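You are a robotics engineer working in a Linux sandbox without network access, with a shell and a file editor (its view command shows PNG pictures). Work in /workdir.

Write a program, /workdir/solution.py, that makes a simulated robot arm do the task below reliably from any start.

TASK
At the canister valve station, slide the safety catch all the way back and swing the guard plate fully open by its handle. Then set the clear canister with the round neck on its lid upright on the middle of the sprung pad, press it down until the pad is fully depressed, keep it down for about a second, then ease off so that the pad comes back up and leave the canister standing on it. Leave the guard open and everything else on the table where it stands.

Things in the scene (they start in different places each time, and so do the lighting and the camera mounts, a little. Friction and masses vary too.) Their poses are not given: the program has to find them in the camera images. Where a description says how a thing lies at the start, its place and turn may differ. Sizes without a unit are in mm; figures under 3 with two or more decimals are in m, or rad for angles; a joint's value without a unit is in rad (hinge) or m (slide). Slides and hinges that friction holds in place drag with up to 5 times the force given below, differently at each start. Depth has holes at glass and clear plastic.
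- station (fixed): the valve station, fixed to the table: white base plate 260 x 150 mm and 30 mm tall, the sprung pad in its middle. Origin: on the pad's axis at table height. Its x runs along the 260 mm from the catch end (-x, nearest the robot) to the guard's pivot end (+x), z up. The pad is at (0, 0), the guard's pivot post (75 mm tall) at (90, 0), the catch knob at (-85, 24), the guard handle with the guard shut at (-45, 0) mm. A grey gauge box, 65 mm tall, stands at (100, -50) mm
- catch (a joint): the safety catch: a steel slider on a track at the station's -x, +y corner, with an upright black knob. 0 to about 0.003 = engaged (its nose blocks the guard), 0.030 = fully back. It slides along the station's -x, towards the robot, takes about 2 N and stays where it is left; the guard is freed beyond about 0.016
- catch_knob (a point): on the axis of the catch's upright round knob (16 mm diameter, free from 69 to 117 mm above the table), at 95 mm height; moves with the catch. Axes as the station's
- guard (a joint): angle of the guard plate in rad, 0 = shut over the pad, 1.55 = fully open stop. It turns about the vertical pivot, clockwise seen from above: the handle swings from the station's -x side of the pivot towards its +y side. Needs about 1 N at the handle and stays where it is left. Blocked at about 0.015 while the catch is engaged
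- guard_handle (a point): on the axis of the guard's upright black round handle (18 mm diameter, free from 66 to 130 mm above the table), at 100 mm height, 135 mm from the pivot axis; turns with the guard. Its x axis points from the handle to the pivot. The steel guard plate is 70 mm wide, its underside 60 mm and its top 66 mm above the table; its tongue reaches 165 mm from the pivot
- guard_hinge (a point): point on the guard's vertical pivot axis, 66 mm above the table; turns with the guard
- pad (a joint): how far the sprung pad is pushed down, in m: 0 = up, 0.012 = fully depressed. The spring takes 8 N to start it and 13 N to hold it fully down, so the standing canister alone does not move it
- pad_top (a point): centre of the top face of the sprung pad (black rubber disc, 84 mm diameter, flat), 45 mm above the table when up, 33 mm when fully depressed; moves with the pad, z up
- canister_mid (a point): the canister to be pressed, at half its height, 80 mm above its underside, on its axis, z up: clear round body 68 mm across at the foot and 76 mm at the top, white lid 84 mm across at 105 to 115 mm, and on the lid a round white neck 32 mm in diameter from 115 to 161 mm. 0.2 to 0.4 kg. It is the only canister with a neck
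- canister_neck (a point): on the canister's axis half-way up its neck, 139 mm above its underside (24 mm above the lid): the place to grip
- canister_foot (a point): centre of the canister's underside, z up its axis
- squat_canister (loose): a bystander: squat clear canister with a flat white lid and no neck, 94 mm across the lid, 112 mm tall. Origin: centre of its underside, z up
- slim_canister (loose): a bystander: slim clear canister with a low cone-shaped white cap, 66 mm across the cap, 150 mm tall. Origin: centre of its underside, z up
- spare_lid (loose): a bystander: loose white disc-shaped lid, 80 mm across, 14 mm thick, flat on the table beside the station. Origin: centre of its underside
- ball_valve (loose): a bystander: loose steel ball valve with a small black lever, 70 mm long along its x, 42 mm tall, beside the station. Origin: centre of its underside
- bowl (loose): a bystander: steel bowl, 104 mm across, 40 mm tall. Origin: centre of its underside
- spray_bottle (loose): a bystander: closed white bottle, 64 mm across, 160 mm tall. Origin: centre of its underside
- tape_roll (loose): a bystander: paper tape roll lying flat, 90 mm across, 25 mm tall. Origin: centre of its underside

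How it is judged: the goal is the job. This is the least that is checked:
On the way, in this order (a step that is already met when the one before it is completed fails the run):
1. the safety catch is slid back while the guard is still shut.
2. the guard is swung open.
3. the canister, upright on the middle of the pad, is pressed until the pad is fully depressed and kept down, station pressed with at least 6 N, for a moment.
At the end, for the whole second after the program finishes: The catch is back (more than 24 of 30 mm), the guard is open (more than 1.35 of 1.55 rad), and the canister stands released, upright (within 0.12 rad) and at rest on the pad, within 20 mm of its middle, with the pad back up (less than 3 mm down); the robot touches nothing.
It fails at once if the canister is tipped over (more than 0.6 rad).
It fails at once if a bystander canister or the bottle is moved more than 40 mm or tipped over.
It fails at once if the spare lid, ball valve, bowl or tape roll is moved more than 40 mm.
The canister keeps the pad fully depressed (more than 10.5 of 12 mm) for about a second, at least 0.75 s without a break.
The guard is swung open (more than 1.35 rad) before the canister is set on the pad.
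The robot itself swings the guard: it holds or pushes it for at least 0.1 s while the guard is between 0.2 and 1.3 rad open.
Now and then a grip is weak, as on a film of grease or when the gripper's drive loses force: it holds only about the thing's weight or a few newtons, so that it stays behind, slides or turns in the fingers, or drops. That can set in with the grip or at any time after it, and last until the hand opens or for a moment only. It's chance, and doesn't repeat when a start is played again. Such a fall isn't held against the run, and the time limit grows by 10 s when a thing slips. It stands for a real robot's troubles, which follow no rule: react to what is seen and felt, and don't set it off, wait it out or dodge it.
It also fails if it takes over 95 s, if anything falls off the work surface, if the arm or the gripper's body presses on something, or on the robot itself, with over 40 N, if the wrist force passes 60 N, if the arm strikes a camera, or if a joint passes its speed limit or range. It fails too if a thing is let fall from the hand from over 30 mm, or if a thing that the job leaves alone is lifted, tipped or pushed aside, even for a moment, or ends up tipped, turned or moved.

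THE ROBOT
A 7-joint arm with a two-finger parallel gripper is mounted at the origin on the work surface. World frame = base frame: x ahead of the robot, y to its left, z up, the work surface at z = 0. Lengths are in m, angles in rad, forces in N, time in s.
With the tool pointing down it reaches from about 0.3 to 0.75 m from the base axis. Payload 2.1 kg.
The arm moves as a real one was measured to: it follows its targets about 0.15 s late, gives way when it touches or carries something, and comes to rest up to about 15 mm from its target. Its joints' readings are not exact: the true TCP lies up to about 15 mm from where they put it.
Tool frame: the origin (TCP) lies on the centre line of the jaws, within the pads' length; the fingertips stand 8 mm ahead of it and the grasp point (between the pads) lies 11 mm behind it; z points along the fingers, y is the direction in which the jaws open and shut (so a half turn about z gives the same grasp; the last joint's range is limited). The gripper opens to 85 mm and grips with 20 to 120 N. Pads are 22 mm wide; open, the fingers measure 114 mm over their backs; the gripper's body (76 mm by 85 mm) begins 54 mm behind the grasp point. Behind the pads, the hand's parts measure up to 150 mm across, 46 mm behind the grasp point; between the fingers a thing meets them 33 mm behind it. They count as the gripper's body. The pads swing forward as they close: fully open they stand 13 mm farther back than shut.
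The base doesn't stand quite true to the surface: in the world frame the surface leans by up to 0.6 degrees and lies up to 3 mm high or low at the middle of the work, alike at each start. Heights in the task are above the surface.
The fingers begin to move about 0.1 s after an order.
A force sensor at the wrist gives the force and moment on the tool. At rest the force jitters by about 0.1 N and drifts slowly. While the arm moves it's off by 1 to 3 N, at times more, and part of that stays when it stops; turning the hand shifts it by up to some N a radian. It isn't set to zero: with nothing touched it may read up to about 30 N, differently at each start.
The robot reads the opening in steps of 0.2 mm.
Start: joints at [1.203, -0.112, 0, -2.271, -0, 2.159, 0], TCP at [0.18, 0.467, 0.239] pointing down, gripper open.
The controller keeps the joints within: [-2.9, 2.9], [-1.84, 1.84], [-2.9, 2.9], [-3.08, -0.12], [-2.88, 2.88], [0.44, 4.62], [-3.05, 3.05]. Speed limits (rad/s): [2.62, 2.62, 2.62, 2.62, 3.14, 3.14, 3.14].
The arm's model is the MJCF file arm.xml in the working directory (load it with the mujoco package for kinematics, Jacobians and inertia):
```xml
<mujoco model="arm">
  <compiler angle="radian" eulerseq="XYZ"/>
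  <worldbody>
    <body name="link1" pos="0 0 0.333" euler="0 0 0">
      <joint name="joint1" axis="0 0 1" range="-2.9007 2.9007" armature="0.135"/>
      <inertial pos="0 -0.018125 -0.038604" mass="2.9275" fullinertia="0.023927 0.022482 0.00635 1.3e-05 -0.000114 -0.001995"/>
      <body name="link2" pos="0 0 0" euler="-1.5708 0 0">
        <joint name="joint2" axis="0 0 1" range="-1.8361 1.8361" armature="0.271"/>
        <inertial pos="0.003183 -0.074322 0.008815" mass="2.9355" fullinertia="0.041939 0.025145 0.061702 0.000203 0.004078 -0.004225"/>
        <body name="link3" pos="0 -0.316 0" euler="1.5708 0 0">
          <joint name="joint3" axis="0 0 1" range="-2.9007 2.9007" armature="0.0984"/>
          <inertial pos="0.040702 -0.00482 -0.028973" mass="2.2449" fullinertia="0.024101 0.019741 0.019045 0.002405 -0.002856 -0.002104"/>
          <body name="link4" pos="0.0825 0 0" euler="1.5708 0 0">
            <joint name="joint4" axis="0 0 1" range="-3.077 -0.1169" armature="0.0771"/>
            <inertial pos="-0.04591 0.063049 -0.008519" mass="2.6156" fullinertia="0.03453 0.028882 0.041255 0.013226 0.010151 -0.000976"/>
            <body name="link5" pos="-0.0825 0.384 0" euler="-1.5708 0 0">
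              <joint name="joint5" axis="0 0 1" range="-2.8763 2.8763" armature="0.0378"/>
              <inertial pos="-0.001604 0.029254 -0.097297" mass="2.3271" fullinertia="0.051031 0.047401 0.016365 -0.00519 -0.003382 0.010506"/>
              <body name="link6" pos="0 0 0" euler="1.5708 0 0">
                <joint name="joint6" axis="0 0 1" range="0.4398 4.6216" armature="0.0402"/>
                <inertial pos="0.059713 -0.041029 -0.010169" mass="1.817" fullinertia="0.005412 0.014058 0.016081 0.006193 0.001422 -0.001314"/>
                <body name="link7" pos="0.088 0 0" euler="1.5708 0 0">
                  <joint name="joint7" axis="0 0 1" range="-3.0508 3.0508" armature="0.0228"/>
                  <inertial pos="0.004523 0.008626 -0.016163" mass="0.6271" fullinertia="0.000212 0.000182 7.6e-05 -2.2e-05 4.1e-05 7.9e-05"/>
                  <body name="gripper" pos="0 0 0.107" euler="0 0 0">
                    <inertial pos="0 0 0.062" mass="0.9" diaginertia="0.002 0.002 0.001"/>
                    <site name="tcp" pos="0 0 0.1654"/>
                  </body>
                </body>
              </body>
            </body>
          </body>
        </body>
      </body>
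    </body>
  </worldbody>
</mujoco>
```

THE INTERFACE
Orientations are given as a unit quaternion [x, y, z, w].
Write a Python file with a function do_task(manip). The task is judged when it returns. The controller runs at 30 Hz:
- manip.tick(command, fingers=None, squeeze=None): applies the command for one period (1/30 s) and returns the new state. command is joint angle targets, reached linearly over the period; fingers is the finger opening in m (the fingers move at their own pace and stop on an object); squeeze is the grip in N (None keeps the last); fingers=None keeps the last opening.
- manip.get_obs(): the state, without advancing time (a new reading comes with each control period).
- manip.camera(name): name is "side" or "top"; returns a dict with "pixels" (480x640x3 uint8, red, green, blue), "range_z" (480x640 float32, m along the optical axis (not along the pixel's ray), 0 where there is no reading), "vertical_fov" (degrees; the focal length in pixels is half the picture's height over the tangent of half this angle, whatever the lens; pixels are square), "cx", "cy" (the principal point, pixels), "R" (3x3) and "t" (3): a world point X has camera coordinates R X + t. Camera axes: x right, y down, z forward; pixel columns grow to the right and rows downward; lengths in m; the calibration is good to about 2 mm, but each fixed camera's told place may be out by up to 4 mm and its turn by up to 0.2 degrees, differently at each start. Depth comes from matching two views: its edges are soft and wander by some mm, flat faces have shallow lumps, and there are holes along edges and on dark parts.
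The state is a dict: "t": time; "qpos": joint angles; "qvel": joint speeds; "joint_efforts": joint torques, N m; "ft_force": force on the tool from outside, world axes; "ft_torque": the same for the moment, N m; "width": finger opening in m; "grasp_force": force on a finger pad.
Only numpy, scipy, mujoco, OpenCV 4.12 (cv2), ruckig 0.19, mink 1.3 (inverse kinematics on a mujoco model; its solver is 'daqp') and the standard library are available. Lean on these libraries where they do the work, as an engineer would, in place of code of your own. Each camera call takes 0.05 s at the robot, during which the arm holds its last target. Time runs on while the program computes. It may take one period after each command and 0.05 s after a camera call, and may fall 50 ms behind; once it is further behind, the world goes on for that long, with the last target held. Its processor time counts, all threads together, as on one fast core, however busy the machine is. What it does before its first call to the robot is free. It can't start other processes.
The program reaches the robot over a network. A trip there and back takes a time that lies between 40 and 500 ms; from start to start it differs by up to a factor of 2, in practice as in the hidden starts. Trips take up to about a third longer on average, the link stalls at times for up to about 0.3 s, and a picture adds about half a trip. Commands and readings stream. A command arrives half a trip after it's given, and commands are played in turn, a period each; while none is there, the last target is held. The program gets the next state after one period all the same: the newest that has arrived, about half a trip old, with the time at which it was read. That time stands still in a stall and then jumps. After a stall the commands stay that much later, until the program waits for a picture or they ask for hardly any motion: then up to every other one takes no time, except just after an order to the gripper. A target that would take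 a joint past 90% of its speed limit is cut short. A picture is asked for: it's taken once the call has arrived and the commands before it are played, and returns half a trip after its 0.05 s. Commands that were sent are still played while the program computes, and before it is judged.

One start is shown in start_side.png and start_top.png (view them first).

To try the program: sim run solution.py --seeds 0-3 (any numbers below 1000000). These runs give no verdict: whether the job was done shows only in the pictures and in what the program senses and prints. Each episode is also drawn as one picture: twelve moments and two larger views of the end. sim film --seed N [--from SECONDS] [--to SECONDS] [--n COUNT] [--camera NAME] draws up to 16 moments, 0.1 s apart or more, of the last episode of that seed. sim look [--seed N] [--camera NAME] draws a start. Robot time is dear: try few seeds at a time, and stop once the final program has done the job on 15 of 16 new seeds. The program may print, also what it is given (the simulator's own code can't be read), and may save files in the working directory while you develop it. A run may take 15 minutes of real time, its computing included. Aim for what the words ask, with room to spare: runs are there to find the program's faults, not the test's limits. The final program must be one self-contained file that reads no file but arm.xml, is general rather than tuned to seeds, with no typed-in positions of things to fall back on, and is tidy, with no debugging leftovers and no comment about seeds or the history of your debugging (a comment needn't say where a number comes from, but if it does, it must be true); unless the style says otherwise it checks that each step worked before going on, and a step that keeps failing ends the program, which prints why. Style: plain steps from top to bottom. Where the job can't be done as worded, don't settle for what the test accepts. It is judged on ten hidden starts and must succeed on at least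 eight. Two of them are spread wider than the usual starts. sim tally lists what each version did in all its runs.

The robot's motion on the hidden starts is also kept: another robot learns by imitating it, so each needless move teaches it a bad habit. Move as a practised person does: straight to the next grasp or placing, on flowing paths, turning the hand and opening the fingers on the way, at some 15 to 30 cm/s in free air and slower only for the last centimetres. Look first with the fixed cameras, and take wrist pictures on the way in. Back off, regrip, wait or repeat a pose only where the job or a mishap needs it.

View /workdir/start_side.png

View /workdir/start_top.png

```bash
cd /workdir; ls -la; sim --help; sim run --help; sim look --help; sim film --help; nproc; python -c "import matplotlib; print(1)"
```

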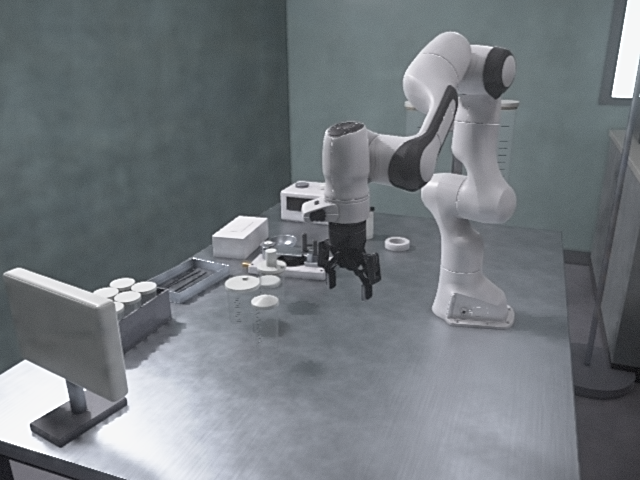

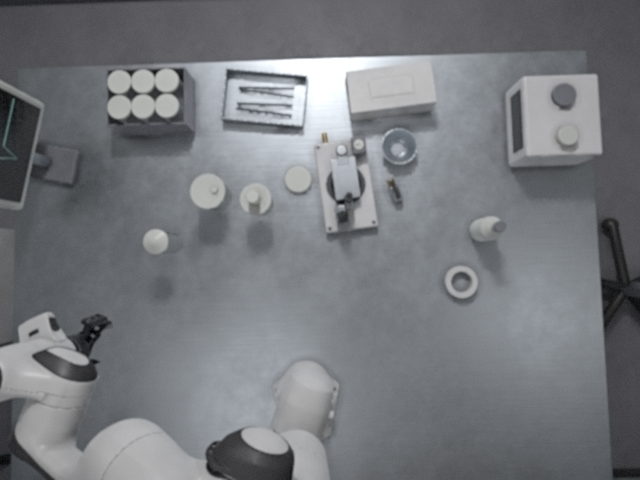

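```text
total 740
drwxr-xr-x  3 agent agent   4096 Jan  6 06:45 .
drwxr-xr-x 23 root  root    4096 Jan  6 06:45 ..
-rw-r--r--  1 agent agent   2521 Jan  1  1970 arm.xml
drwxr-xr-x  2 agent agent   4096 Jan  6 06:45 pics
-rw-r--r--  1 agent agent 386056 Jan  1  1970 start_side.png
-rw-r--r--  1 agent agent 350681 Jan  1  1970 start_top.png
usage: sim [-h] {run,look,film,tally} ...

positional arguments:
  {run,look,film,tally}

options:
  -h, --help            show this help message and exit
usage: sim run [-h] [--seeds SEEDS] [--film] program

positional arguments:
  program

options:
  -h, --help     show this help message and exit
  --seeds SEEDS
  --film
usage: sim look [-h] [--seed SEED] [--camera CAMERA]

options:
  -h, --help       show this help message and exit
  --seed SEED
  --camera CAMERA
usage: sim film [-h] [--seed SEED] [--from START] [--to STOP] [--n N]
                [--camera CAMERA]

options:
  -h, --help       show this help message and exit
  --seed SEED
  --from START
  --to STOP
  --n N
  --camera CAMERA
4
Traceback (most recent call last):
  File "<string>", line 1, in <module>
    import matplotlib; print(1)
    ^^^^^^^^^^^^^^^^^
ModuleNotFoundError: No module named 'matplotlib'
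```

```bash
cd /workdir; mkdir -p dev; cat > cap.py <<'E'
import numpy as np, pickle, os, time
def do_task(manip):
    o=manip.get_obs()
    d={'obs':o}
    for n in ('top','side'):
        d[n]=[]
        for i in range(2):
            d[n].append(manip.camera(n)); print(n,manip.get_obs()['t'])
    k=len([f for f in os.listdir('dev') if f.startswith('cap')])
    pickle.dump(d,open('dev/cap%02d.pkl'%k,'wb'))
    print(k,o)
    for n in ('top','side'): print({a:b for a,b in d[n][0].items() if a not in('pixels','range_z')})
E
sim run cap.py --seeds 0-3; ls dev pics
```

```text
seed 0: ran (1.92 s)
  peaks (forces smoothed over 0.04 s; joint_speed as a share of its limit): {'wrist_N': 0.05, 'joint_speed': 0.0}
  printed:
    top 0.1167
    top 0.2667
    side 0.4417
    side 0.5917
    3 {'t': 0.0, 'qpos': array([ 1.20299232e+00, -1.08284983e-01,  1.49111520e-05, -2.27020813e+00,
           -1.51045765e-07,  2.15927724e+00,  1.44907980e-05]), 'qvel': array([-0.00070725, -0.00025563, -0.00051225,  0.00035429,  0.00035656,
            0.00124066, -0.00013634]), 'joint_efforts': array([ 1.56933016e-01, -2.73592494e+01,  1.63352174e-01,  2.31588053e+01,
            6.54912133e-01,  2.45731577e+00,  1.12770905e-02]), 'ft_force': array([  7.04627833,  13.57671638, -22.74315337]), 'ft_torque': array([ 0.35115445, -0.43075222, -0.15000267]), 'grasp_force': 0.0, 'width': 0.085374}
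    {'vertical_fov': 57.30155613354515, 'cx': 324.3210093094846, 'cy': 234.04659828327544, 'R': array([[-0.00596056, -0.99993078,  0.01014442],
           [-0.9949272 ,  0.00491137, -0.10047759],
           [ 0.10042081, -0.01069186, -0.9948876 ]]), 't': array([-0.08848451,  0.45176443,  1.20252362])}
    {'vertical_fov': 46.88502552406119, 'cx': 327.8887118704638, 'cy': 244.30704692335974, 'R': array([[-0.92872365, -0.37050731,  0.01402553],
           [-0.14130065,  0.31870806, -0.93726159],
           [ 0.34279222, -0.87243882, -0.34834464]]), 't': array([0.37849151, 0.18892113, 1.55105696])}
seed 1: ran (1.9 s)
  peaks (forces smoothed over 0.04 s; joint_speed as a share of its limit): {'wrist_N': 0.05, 'joint_speed': 0.0}
  printed:
    top 0.1167
    top 0.275
    side 0.4083
    side 0.5667
    1 {'t': 0.0, 'qpos': array([ 1.20300162e+00, -1.08276461e-01,  1.94264696e-06, -2.27021739e+00,
            2.47585268e-06,  2.15930184e+00, -3.88967107e-06]), 'qvel': array([-6.04394551e-04,  5.58084847e-06,  8.29654487e-04,  9.62759990e-04,
            4.44848450e-04,  7.06773852e-04,  6.51667278e-05]), 'joint_efforts': array([ 1.65723013e-01, -2.72938435e+01,  1.94795190e-01,  2.32366638e+01,
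            7.13174908e-01,  2.48243623e+00,  1.02530095e-02]), 'ft_force': array([  2.03112753, -12.91900277,  -5.86398004]), 'ft_torque': array([-0.14676433,  0.0402103 , -0.15374887]), 'grasp_force': 0.0, 'width': 0.085374}
    {'vertical_fov': 57.30155613354515, 'cx': 324.3210093094846, 'cy': 234.04659828327544, 'R': array([[-0.02017904, -0.99977625,  0.00634536],
           [-0.99375219,  0.01935983, -0.10991715],
           [ 0.10976971, -0.00852374, -0.9939205 ]]), 't': array([-0.06953834,  0.45144194,  1.22251582])}
    {'vertical_fov': 46.88502552406119, 'cx': 327.8887118704638, 'cy': 244.30704692335974, 'R': array([[-0.93460339, -0.35485866, -0.02432751],
           [-0.10436864,  0.33897777, -0.9349873 ],
           [ 0.34003483, -0.87130328, -0.35384589]]), 't': array([0.38747733, 0.17203794, 1.57085645])}
seed 2: ran (1.92 s)
  peaks (forces smoothed over 0.04 s; joint_speed as a share of its limit): {'wrist_N': 0.05, 'joint_speed': 0.0}
  printed:
    top 0.2083
    top 0.3417
    side 0.4667
    side 0.6
    2 {'t': 0.0, 'qpos': array([ 1.20301414e+00, -1.08276143e-01,  7.92349046e-06, -2.27020900e+00,
           -7.64141037e-06,  2.15930930e+00,  2.30766265e-06]), 'qvel': array([ 0.00043456,  0.00028621,  0.00049176, -0.00015848,  0.00035802,
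            0.00034789, -0.00015225]), 'joint_efforts': array([  0.15575307, -27.35387874,   0.09704085,  23.15809189,
             0.67283079,   2.46175478,  -0.05946977]), 'ft_force': array([ -0.52653011,  -4.94273982, -19.51115194]), 'ft_torque': array([ 0.16855819,  0.27038119, -0.07418759]), 'grasp_force': 0.0, 'width': 0.085374}
    {'vertical_fov': 57.30155613354515, 'cx': 324.3210093094846, 'cy': 234.04659828327544, 'R': array([[ 0.01470845, -0.99928833,  0.03473475],
           [-0.99442085, -0.01824815, -0.10389504],
           [ 0.10445494, -0.03301282, -0.99398155]]), 't': array([-0.09866519,  0.45172329,  1.22514868])}
    {'vertical_fov': 46.88502552406119, 'cx': 327.8887118704638, 'cy': 244.30704692335974, 'R': array([[-0.92829956, -0.37182583,  0.00233958],
           [-0.13571293,  0.33294922, -0.93312744],
           [ 0.34618192, -0.86653931, -0.35953819]]), 't': array([0.39057978, 0.19296141, 1.58072872])}
seed 3: ran (1.77 s)
  peaks (forces smoothed over 0.04 s; joint_speed as a share of its limit): {'wrist_N': 0.05, 'joint_speed': 0.0}
  printed:
    top 0.1
    top 0.2167
    side 0.325
    side 0.4417
    0 {'t': 0.0, 'qpos': array([ 1.20300512e+00, -1.08277816e-01, -1.36445525e-06, -2.27021006e+00,
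            1.49915355e-05,  2.15929694e+00,  5.23995240e-06]), 'qvel': array([ 6.74149931e-05,  4.25024854e-04, -6.85524918e-05,  5.28698868e-06,
            1.72615883e-05, -2.55067825e-04, -2.43973118e-04]), 'joint_efforts': array([ 2.22157138e-01, -2.73259482e+01,  1.31188569e-01,  2.30983597e+01,
            6.71130351e-01,  2.49971802e+00,  2.39035074e-02]), 'ft_force': array([ 6.40096538, -0.02896106,  0.59147325]), 'ft_torque': array([ 0.00151171, -0.08872755, -0.0467765 ]), 'grasp_force': 0.0, 'width': 0.085374}
    {'vertical_fov': 57.30155613354515, 'cx': 324.3210093094846, 'cy': 234.04659828327544, 'R': array([[ 0.02334124, -0.99972642, -0.00150997],
           [-0.99690547, -0.02316192, -0.07511998],
           [ 0.07506445,  0.00325869, -0.99717336]]), 't': array([-0.07272321,  0.42872655,  1.24109066])}
    {'vertical_fov': 46.88502552406119, 'cx': 327.8887118704638, 'cy': 244.30704692335974, 'R': array([[-0.93101382, -0.36490613,  0.00753509],
           [-0.12764648,  0.30619449, -0.94337231],
           [ 0.34193514, -0.87925448, -0.33165028]]), 't': array([0.36374294, 0.20347073, 1.57488993])}
4 run
dev:
cap00.pkl
cap01.pkl
cap02.pkl
cap03.pkl

pics:
```

```bash
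cd /workdir; cat > view.py <<'E'
import numpy as np, pickle, cv2, sys
def cloud(c):
    f=240/np.tan(np.radians(c['vertical_fov'])/2)
    v,u=np.mgrid[:480,:640]; z=c['range_z']
    P=np.stack([(u-c['cx'])/f*z,(v-c['cy'])/f*z,z],-1)
    return (P-c['t'])@c['R'], z>0
def hm(c,lo=-.01,hi=.18):
    P,ok=cloud(c)
    h=cv2.applyColorMap(np.clip((P[...,2]-lo)/(hi-lo)*255,0,255).astype(np.uint8),cv2.COLORMAP_TURBO); h[~ok]=0
    return h
if __name__=='__main__':
    n=sys.argv[1]; rows=[]
    for k in sys.argv[2:]:
        c=pickle.load(open('dev/cap%02d.pkl'%int(k),'rb'))[n][0]
        s=np.s_[100:320,130:520] if n=='top' else np.s_[180:400,130:520]
        rows.append(cv2.resize(np.hstack([c['pixels'][s][...,::-1],hm(c)[s]]),None,fx=2.4,fy=2.4,interpolation=cv2.INTER_CUBIC))
    cv2.imwrite('dev/v_%s.png'%n,np.vstack(rows))
E
python view.py top 0 1 2; python view.py side 0 1 2; ls pics
```

View /workdir/dev/v_top.png

View /workdir/dev/v_side.png

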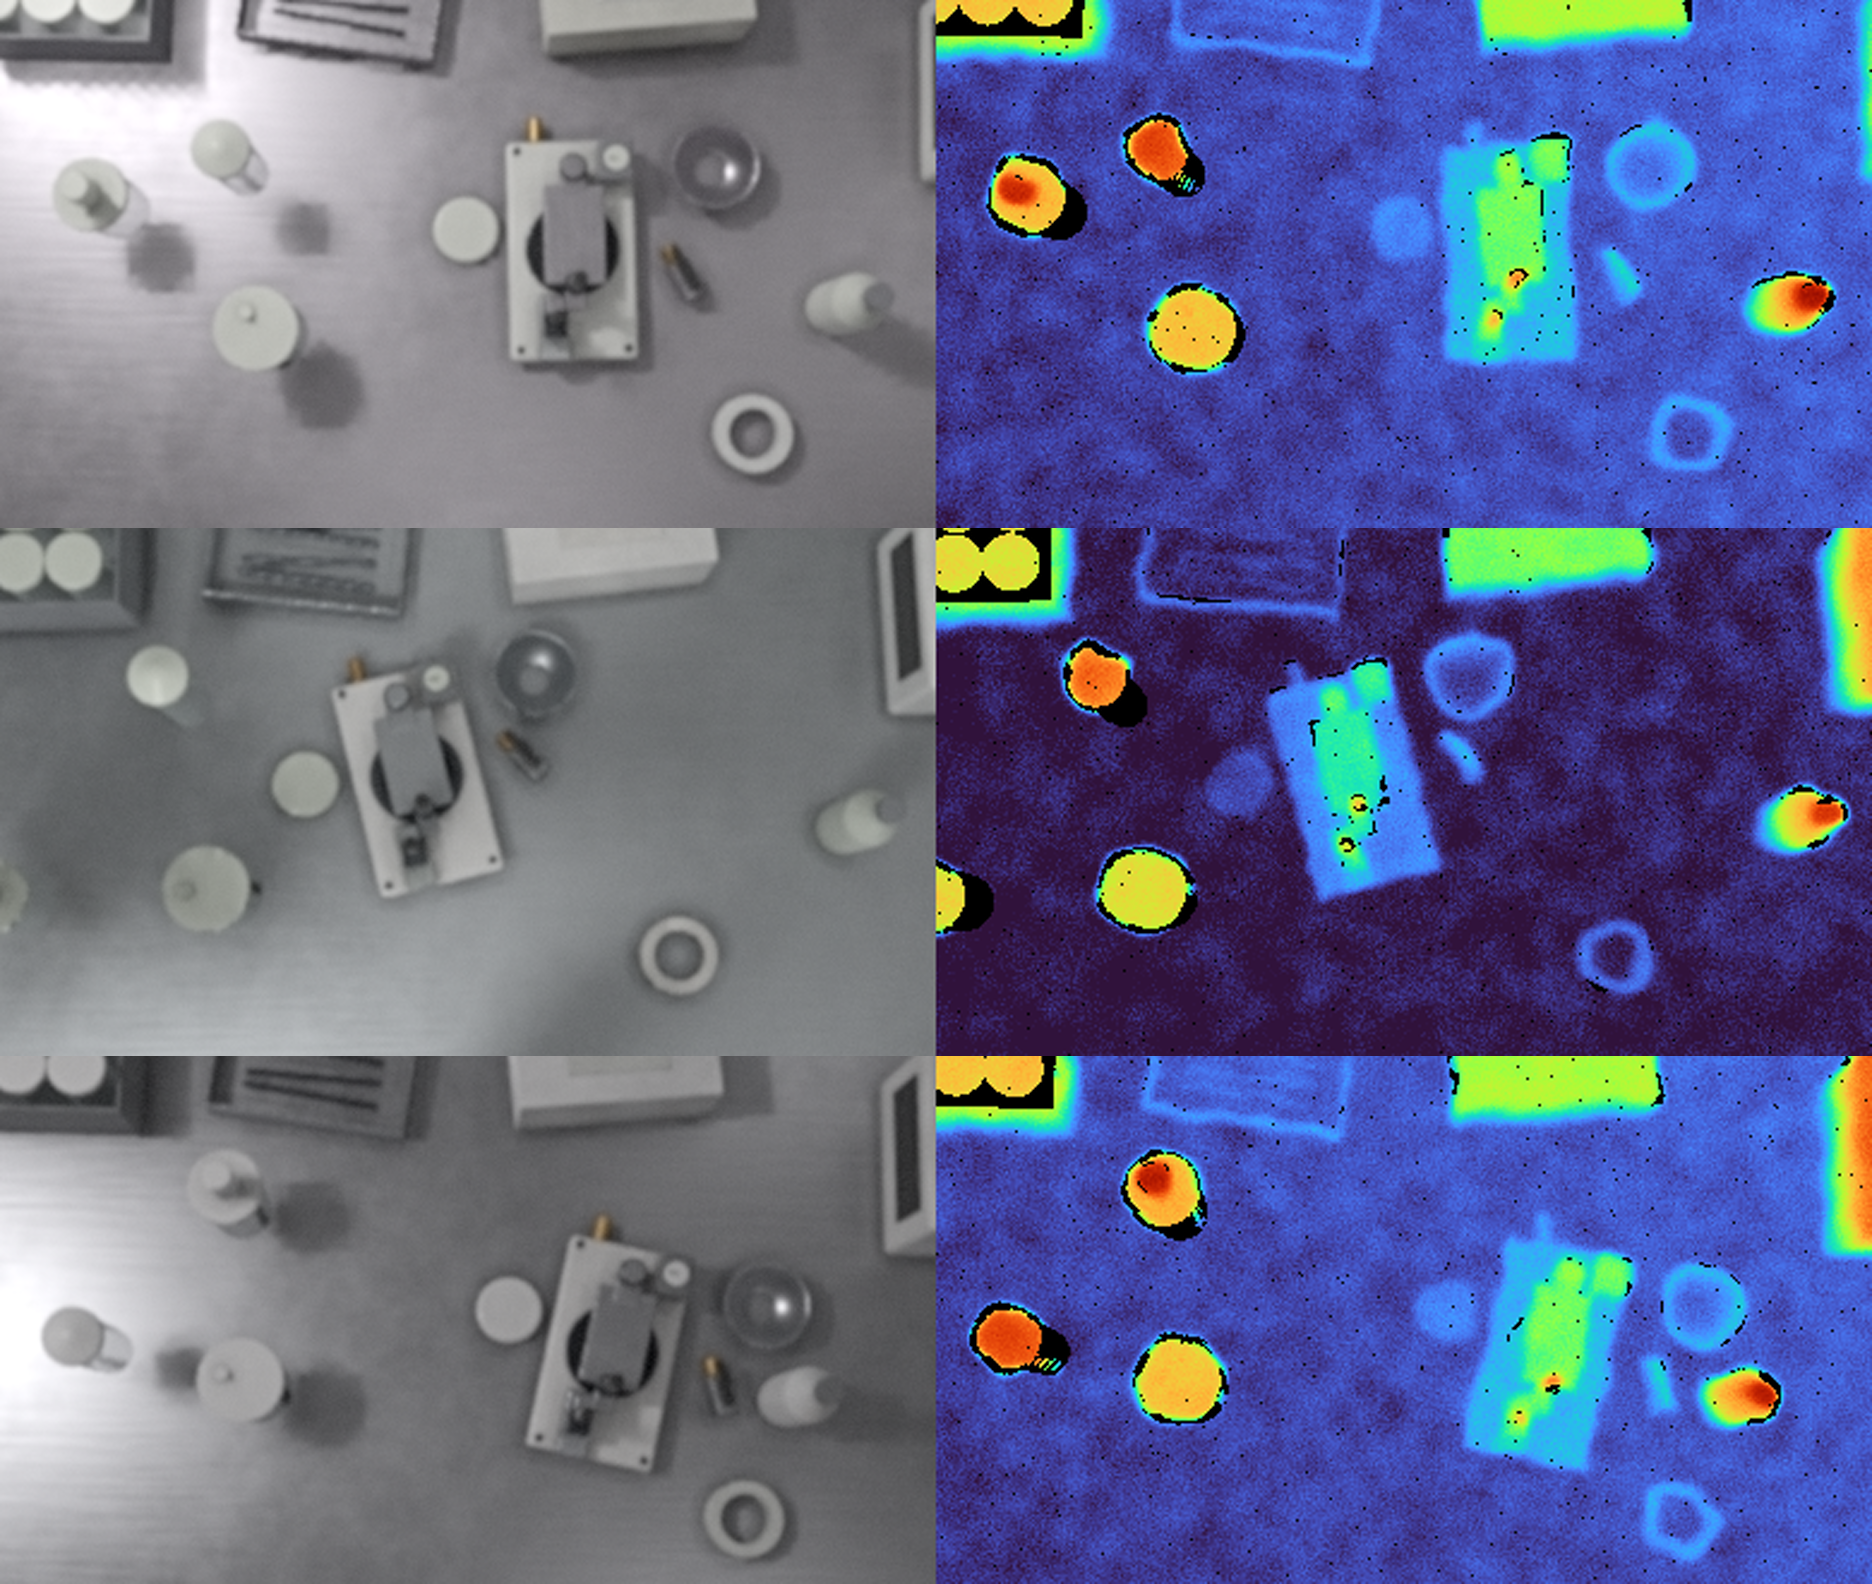

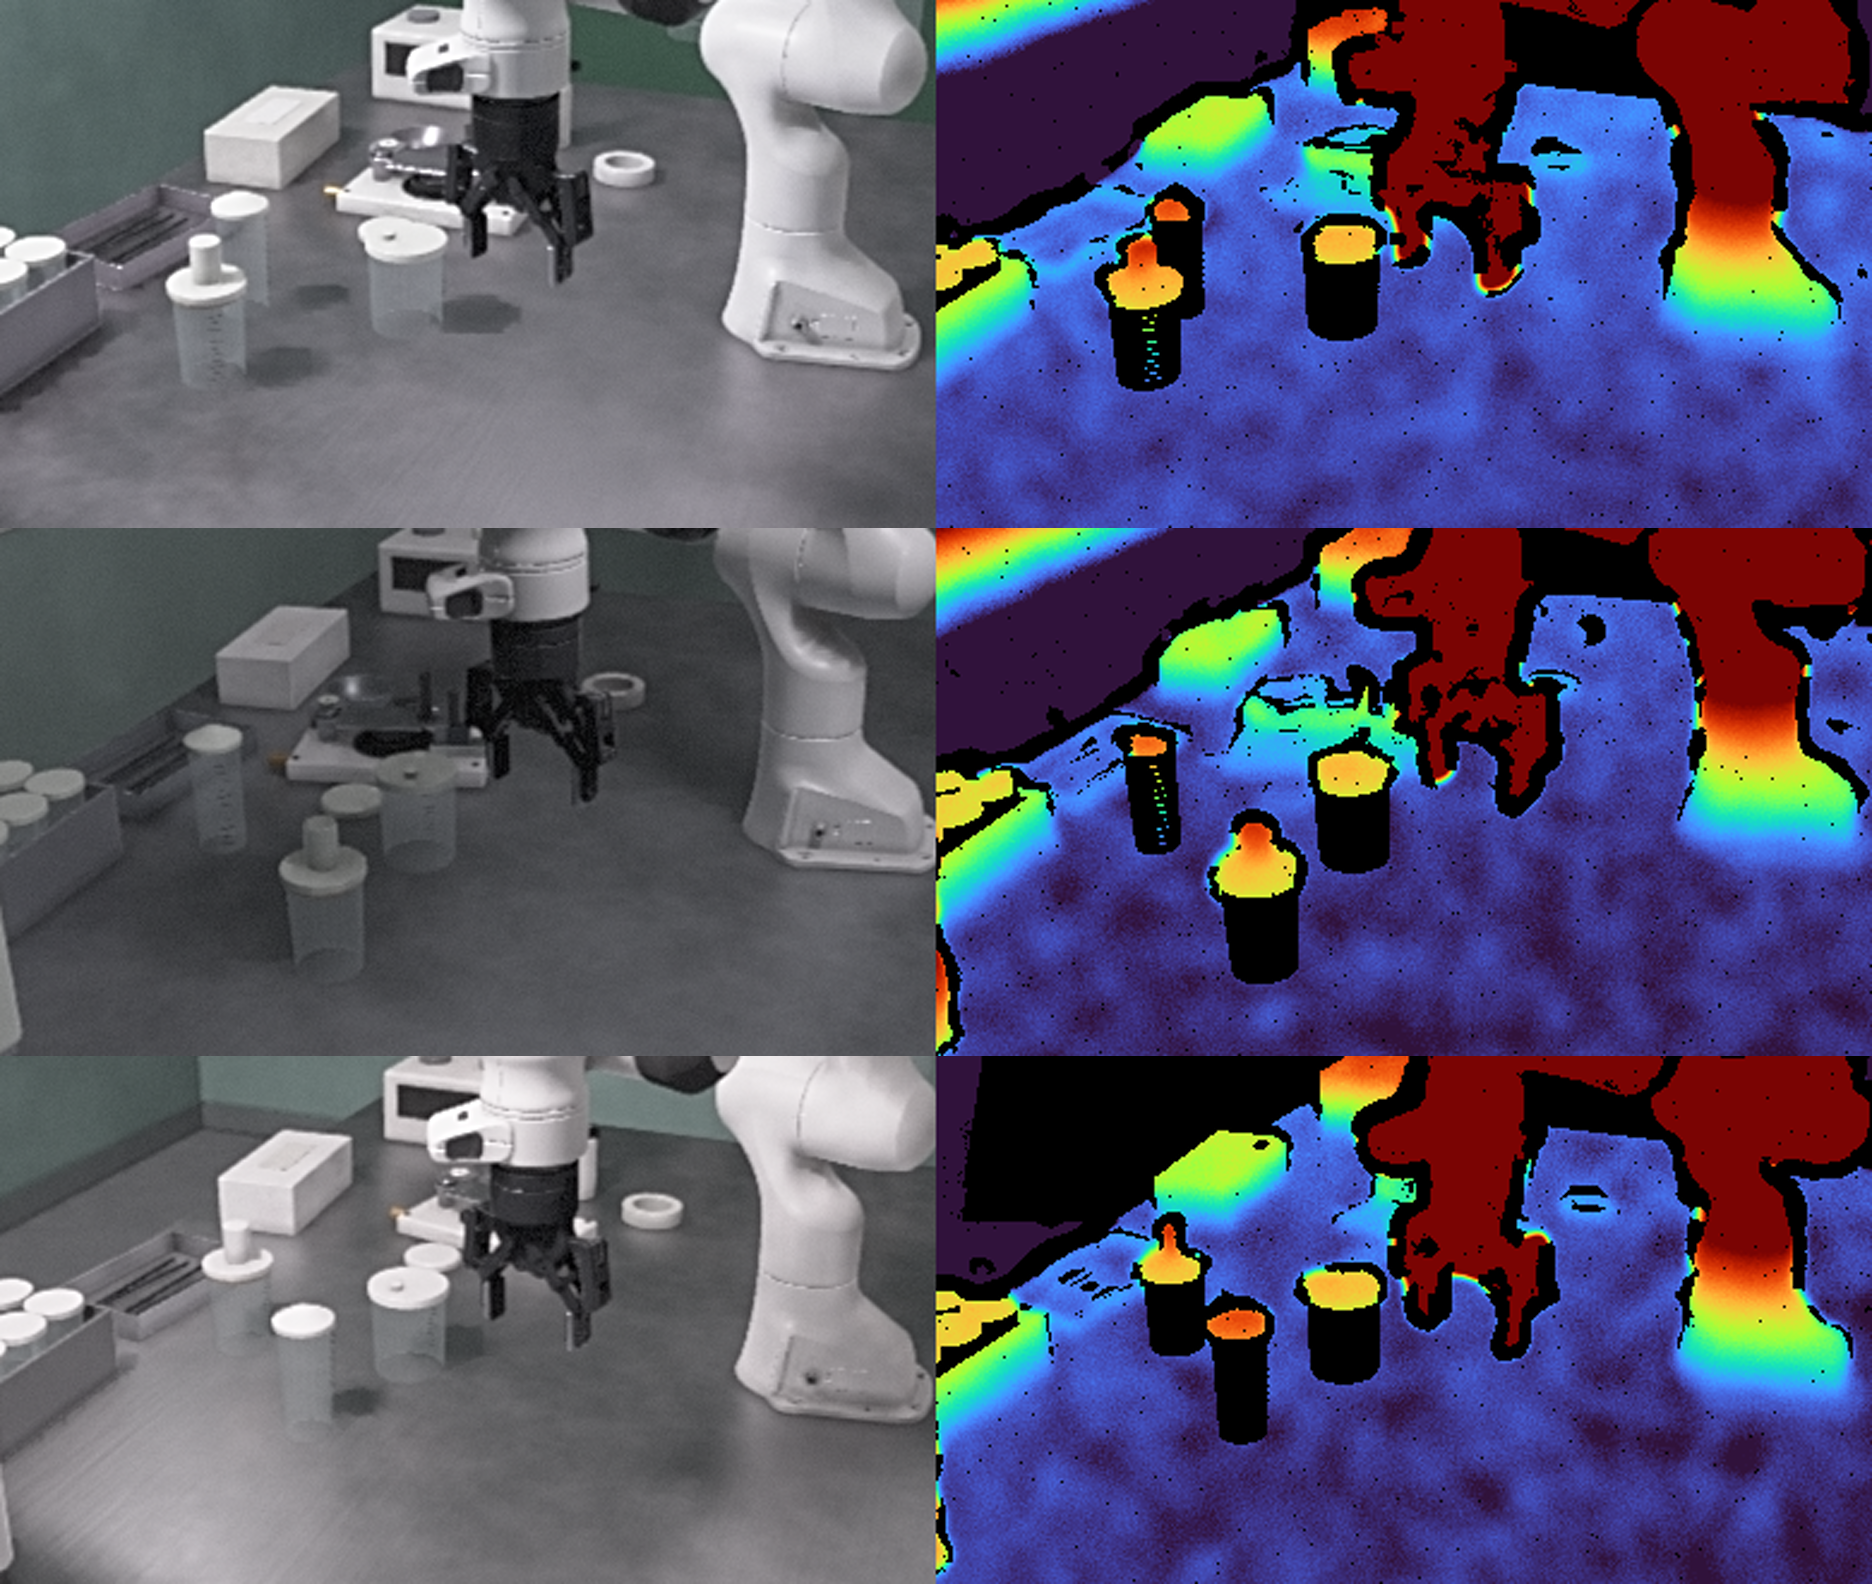

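```bash
cd /workdir; sed -i "s/^    k=len.*/    k=os.urandom(3).hex()/; s#dev/cap%02d.pkl#dev/new_%s.pkl#; /print(k,o)/d; /for n in ('top','side'): print/d; s/; print(n,manip.get_obs()\['t'\])//" cap.py; echo "    print(k)" >> cap.py; sim run cap.py --seeds 4-15 > dev/o.txt; python - <<'E'
import re,os
os.chdir('dev')
for a,b in [(3,0),(1,1),(2,2),(0,3)]: os.rename('cap%02d.pkl'%a,'s%02d.pkl'%b)
for s,k in re.findall(r'seed (\d+):.*?printed:\s+(\w+)',open('o.txt').read(),re.S): os.rename('new_%s.pkl'%k,'s%02d.pkl'%int(s))
E
ls dev; python - <<'E'
import pickle,cv2,numpy as np
from view import *
ims=[]
for s in range(16):
    d=pickle.load(open('dev/s%02d.pkl'%s,'rb')); c=d['top'][0]
    ims.append(c['pixels'][40:420,:600,::-1])
    out=[]
    for n in ('top','side'):
        c=d[n][0];P,ok=cloud(c)
        m=ok&(abs(P[...,2])<.025)&(P[...,0]>.15)&(P[...,0]<.7)&(abs(P[...,1])<.6)
        Q=P[m];w=np.ones(len(Q),bool)
        for i in range(5):
            A=np.c_[Q[:,0]-.45,Q[:,1],np.ones(len(Q))];p=np.linalg.lstsq(A[w],Q[w,2],rcond=None)[0];r=Q[:,2]-A@p;w=abs(r)<2.5*r[w].std()
        out+=[np.round(-c['t']@c['R'],3),np.round(p*1000,1),round(r[w].std()*1000,1)]
    print(s,*out)
cv2.imwrite('dev/all.png',cv2.resize(np.vstack([np.hstack(ims[i*4:i*4+4]) for i in range(4)]),None,fx=.8,fy=.8))
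E
```

View /workdir/dev/all.png

```text
o.txt
s00.pkl
s01.pkl
s02.pkl
s03.pkl
s04.pkl
s05.pkl
s06.pkl
s07.pkl
s08.pkl
s09.pkl
s10.pkl
s11.pkl
s12.pkl
s13.pkl
s14.pkl
s15.pkl
v_side.png
v_top.png
0 [ 0.328 -0.078  1.243] [ 6.  -6.8  3.9] 3.0 [-0.153  1.433  0.712] [ 4.1 -6.3 -7.1] 3.2
1 [ 0.313 -0.068  1.265] [ 5.7 -4.3 -7.9] 3.2 [-0.154  1.448  0.726] [  6.4 -11.4   2.4] 3.2
2 [ 0.323 -0.05   1.268] [ 9.8 -8.2  4.2] 3.1 [-0.158  1.451  0.747] [ 6.2 -7.8  2.9] 3.6
3 [ 0.336 -0.067  1.27 ] [  6.1 -10.7   4.7] 3.1 [-0.174  1.455  0.712] [  6.5 -13.2   8.8] 3.2
4 [ 0.314 -0.081  1.27 ] [ 5.8 -9.1 -1.9] 3.2 [-0.138  1.422  0.741] [ 8.8 -7.7 -4.6] 3.5
5 [ 0.322 -0.055  1.256] [ 6.4 -7.   2.5] 3.1 [-0.17   1.445  0.73 ] [ 8.5 -5.5  5.1] 3.5
6 [ 0.35  -0.082  1.258] [  6.4 -11.   -3.4] 3.0 [-0.153  1.432  0.724] [ 7.  -8.8  9.1] 3.4
7 [ 0.31  -0.076  1.249] [ 8.3 -8.9  1.9] 2.9 [-0.172  1.428  0.731] [ 8.9 -9.8 -0.9] 3.4
8 [ 0.344 -0.058  1.259] [ 7.  -7.6  6.3] 3.1 [-0.139  1.436  0.749] [  4.7 -10.8   3.8] 3.4
9 [ 0.321 -0.069  1.269] [ 7.  -8.1 -1.9] 3.1 [-0.14   1.449  0.735] [ 3.6 -6.5 -8.2] 3.0
10 [ 0.349 -0.076  1.275] [ 5.1 -6.1  5.6] 3.1 [-0.136  1.451  0.75 ] [ 1.8 -6.8  0.4] 3.2
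11 [ 0.32  -0.075  1.275] [ 4.  -8.9  5.5] 3.1 [-0.148  1.432  0.752] [ 6.7 -9.2 -0.7] 3.3
12 [ 0.333 -0.061  1.258] [ 7.  -5.8  1. ] 3.1 [-0.17   1.451  0.743] [ 4.6 -8.   5.1] 3.2
13 [ 0.346 -0.071  1.27 ] [ 7.7 -8.6  2.3] 3.2 [-0.167  1.44   0.741] [  4.6 -10.3   4.7] 3.2
14 [ 0.343 -0.069  1.262] [ 7.1 -9.8  5.7] 3.0 [-0.162  1.43   0.73 ] [ 8.7 -9.7  1.2] 3.3
15 [ 0.318 -0.063  1.269] [ 2.4 -6.4 -1.3] 3.1 [-0.159  1.444  0.742] [  1.5 -10.2   3.7] 3.5
```

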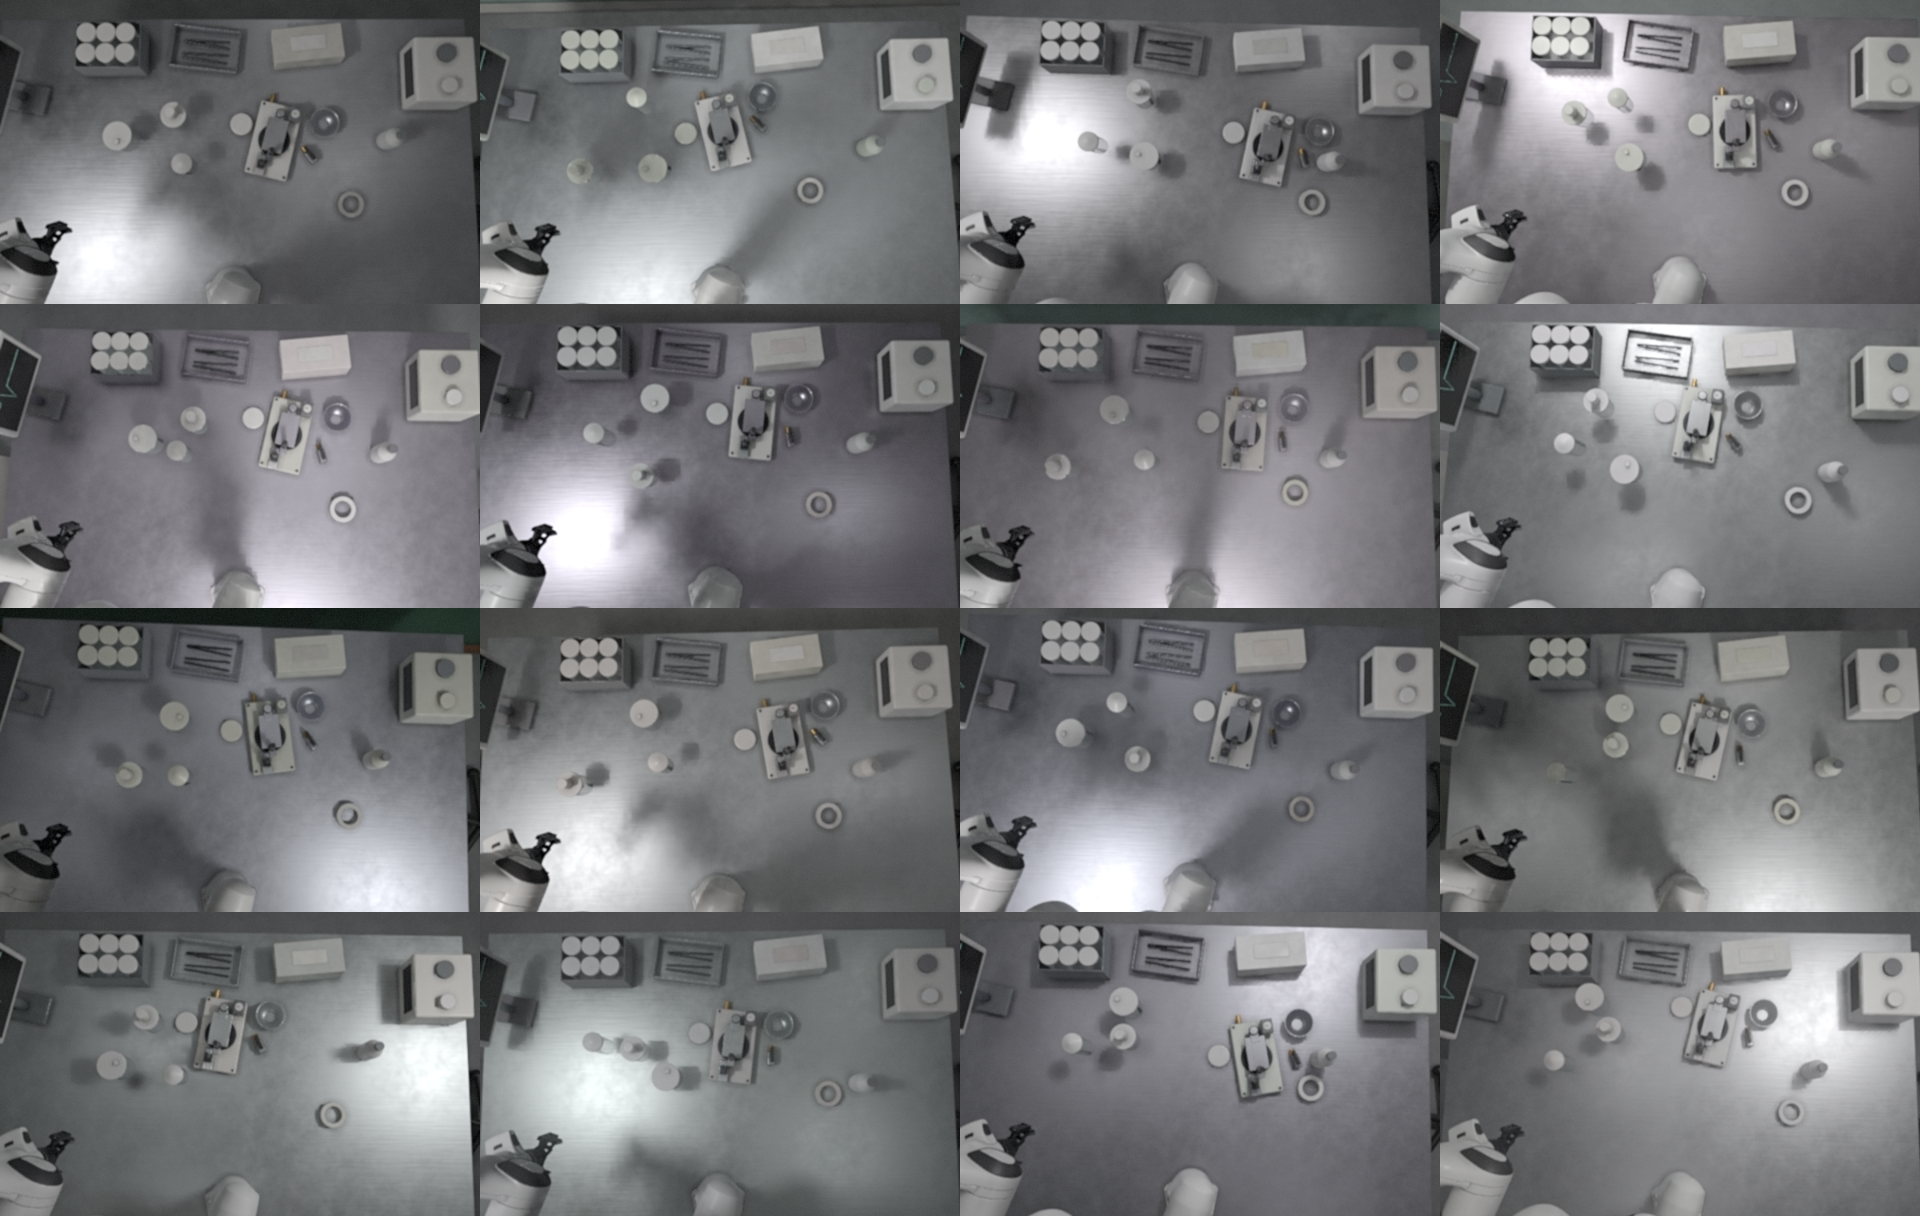

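```bash
cd /workdir; cat > per.py <<'E'
import numpy as np, cv2, pickle, time
from scipy import ndimage, optimize
class View:
    def __init__(s,c):
        s.f=240/np.tan(np.radians(c['vertical_fov'])/2); s.c=np.array([c['cx'],c['cy']]); s.R=c['R']; s.t=c['t']; s.eye=-s.t@s.R
        s.rgb=c['pixels']; s.grey=cv2.cvtColor(c['pixels'],cv2.COLOR_RGB2GRAY).astype(np.float32)
        v,u=np.mgrid[:480,:640].astype(np.float32); z=c['range_z']; s.ok=z>0
        s.rays=np.stack([(u-s.c[0])/s.f,(v-s.c[1])/s.f,np.ones_like(u)],-1)@s.R
        P=s.eye+s.rays*z[...,None]
        Q=P[::4,::4][s.ok[::4,::4]]; Q=Q[(abs(Q[:,2])<.03)&(Q[:,0]>.15)&(Q[:,0]<.7)&(abs(Q[:,1])<.6)]
        A=np.c_[Q[:,0]-.45,Q[:,1],np.ones(len(Q))]; w=np.ones(len(Q),bool)
        for i in range(6):
            p=np.linalg.lstsq(A[w],Q[w,2],rcond=None)[0];r=Q[:,2]-A@p;w=abs(r)<2.5*r[w].std()
        s.slope=p[:2]; s.scale=s.eye[2]/(s.eye[2]-p[2])
        s.z=z*s.scale
        s.P=s.eye+s.rays*s.z[...,None]; s.h=s.P[...,2]-s.floor(s.P)
    def floor(s,P): return (P[...,0]-.45)*s.slope[0]+P[...,1]*s.slope[1]
    def project(s,X):
        C=X@s.R.T+s.t; return C[...,:2]/C[...,2:]*s.f+s.c
    def sample(s,img,X):
        uv=s.project(X); return ndimage.map_coordinates(img,[uv[...,1],uv[...,0]],order=1,mode='nearest')
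def rot(a): return np.array([[np.cos(a),-np.sin(a)],[np.sin(a),np.cos(a)]])
def place(v,pose,L):
    X=np.array(L,float); X[...,:2]=X[...,:2]@rot(pose[2]).T+pose[:2]; X[...,2]+=v.floor(X); return X
def st_h(x,y):
    h=np.where((abs(x)<.13)&(abs(y)<.075),.03,0.)
    h=np.where((x>-.075)&(x<.1)&(abs(y)<.035),.06,h)
    h=np.where((abs(x-.1)<.02)&(abs(y+.05)<.02),.06,h)
    return h
def coarse(v):
    g=.005; xs=np.arange(.1,.9,g); ys=np.arange(-.6,.6,g)
    X=np.stack(np.meshgrid(xs,ys,[.03],indexing='ij'),-1)[:,:,0]
    H=np.clip(v.sample(np.where(v.ok,v.h,.04),X),0,.09).astype(np.float32)
    k=np.arange(-30,31)*g; T=np.stack(np.meshgrid(k,k,indexing='ij'),-1); best=None
    for a in np.arange(-1.5,1.51,.06):
        L=T@rot(a); m=((abs(L[...,0])<.145)&(abs(L[...,1])<.09)).astype(np.float32)
        r=cv2.matchTemplate(H,st_h(L[...,0],L[...,1]).astype(np.float32),cv2.TM_SQDIFF,mask=m)/m.sum()
        i,j=np.unravel_index(r.argmin(),r.shape)
        if best is None or r[i,j]<best[0]: best=(r[i,j],xs[i+30],ys[j+30],a)
    return np.array(best[1:]),best[0]**.5
def load(s): return pickle.load(open('dev/s%02d.pkl'%s,'rb'))
def rect(v,p,z,img=None):
    x=np.arange(.16,-.16,-.001);y=np.arange(.11,-.11,-.001)
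    L=np.stack(np.meshgrid(x,y,[z],indexing='ij'),-1)[:,:,0]
    return v.sample(v.grey if img is None else img,place(v,p,L))
if __name__=='__main__':
    ims=[]
    for s in range(16):
        t=time.time();v=View(load(s)['top'][0]);t1=time.time(); p,e=coarse(v); print(s,p.round(3),round(e,4),t1-t,time.time()-t1)
        r=rect(v,p,.03); ims.append(r/np.percentile(r,98)*240)
    cv2.imwrite('dev/all.png',np.vstack([np.hstack(ims[i*8:i*8+8]) for i in range(2)]))
E
python per.py
```

View /workdir/dev/all.png

```text
0 [ 0.505 -0.14  -0.24 ] 0.0121 0.0547029972076416 0.1455821990966797
1 [ 0.54 -0.02  0.24] 0.0113 0.03741765022277832 0.14317011833190918
2 [ 0.49  -0.265 -0.24 ] 0.0123 0.019469261169433594 0.14496946334838867
3 [ 0.52  -0.185  0.   ] 0.0127 0.022422313690185547 0.14484405517578125
4 [ 0.545 -0.165 -0.24 ] 0.0123 0.017174243927001953 0.13889336585998535
5 [ 0.575 -0.14  -0.12 ] 0.0117 0.01783895492553711 0.14053034782409668
6 [ 0.55 -0.18 -0.06] 0.0119 0.01633453369140625 0.1399095058441162
7 [ 0.575 -0.06  -0.12 ] 0.0125 0.02178668975830078 0.13814663887023926
8 [ 0.545 -0.13   0.12 ] 0.0115 0.013994216918945312 0.14164423942565918
9 [ 0.535 -0.245  0.12 ] 0.012 0.016292572021484375 0.1383650302886963
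10 [ 0.55  -0.155 -0.18 ] 0.0121 0.013364076614379883 0.13498616218566895
11 [ 0.53  -0.085 -0.24 ] 0.0121 0.015759706497192383 0.1370084285736084
12 [ 0.565  0.05  -0.12 ] 0.0123 0.016566991806030273 0.13878989219665527
13 [ 0.525 -0.06  -0.12 ] 0.0115 0.015338420867919922 0.1362464427947998
14 [ 0.465 -0.22   0.18 ] 0.0124 0.01814436912536621 0.12929415702819824
15 [ 0.58 -0.11 -0.24] 0.0115 0.014914274215698242 0.13535094261169434
[ WARN:0@3.015] global loadsave.cpp:1063 imwrite_ Unsupported depth image for selected encoder is fallbacked to CV_8U.
```

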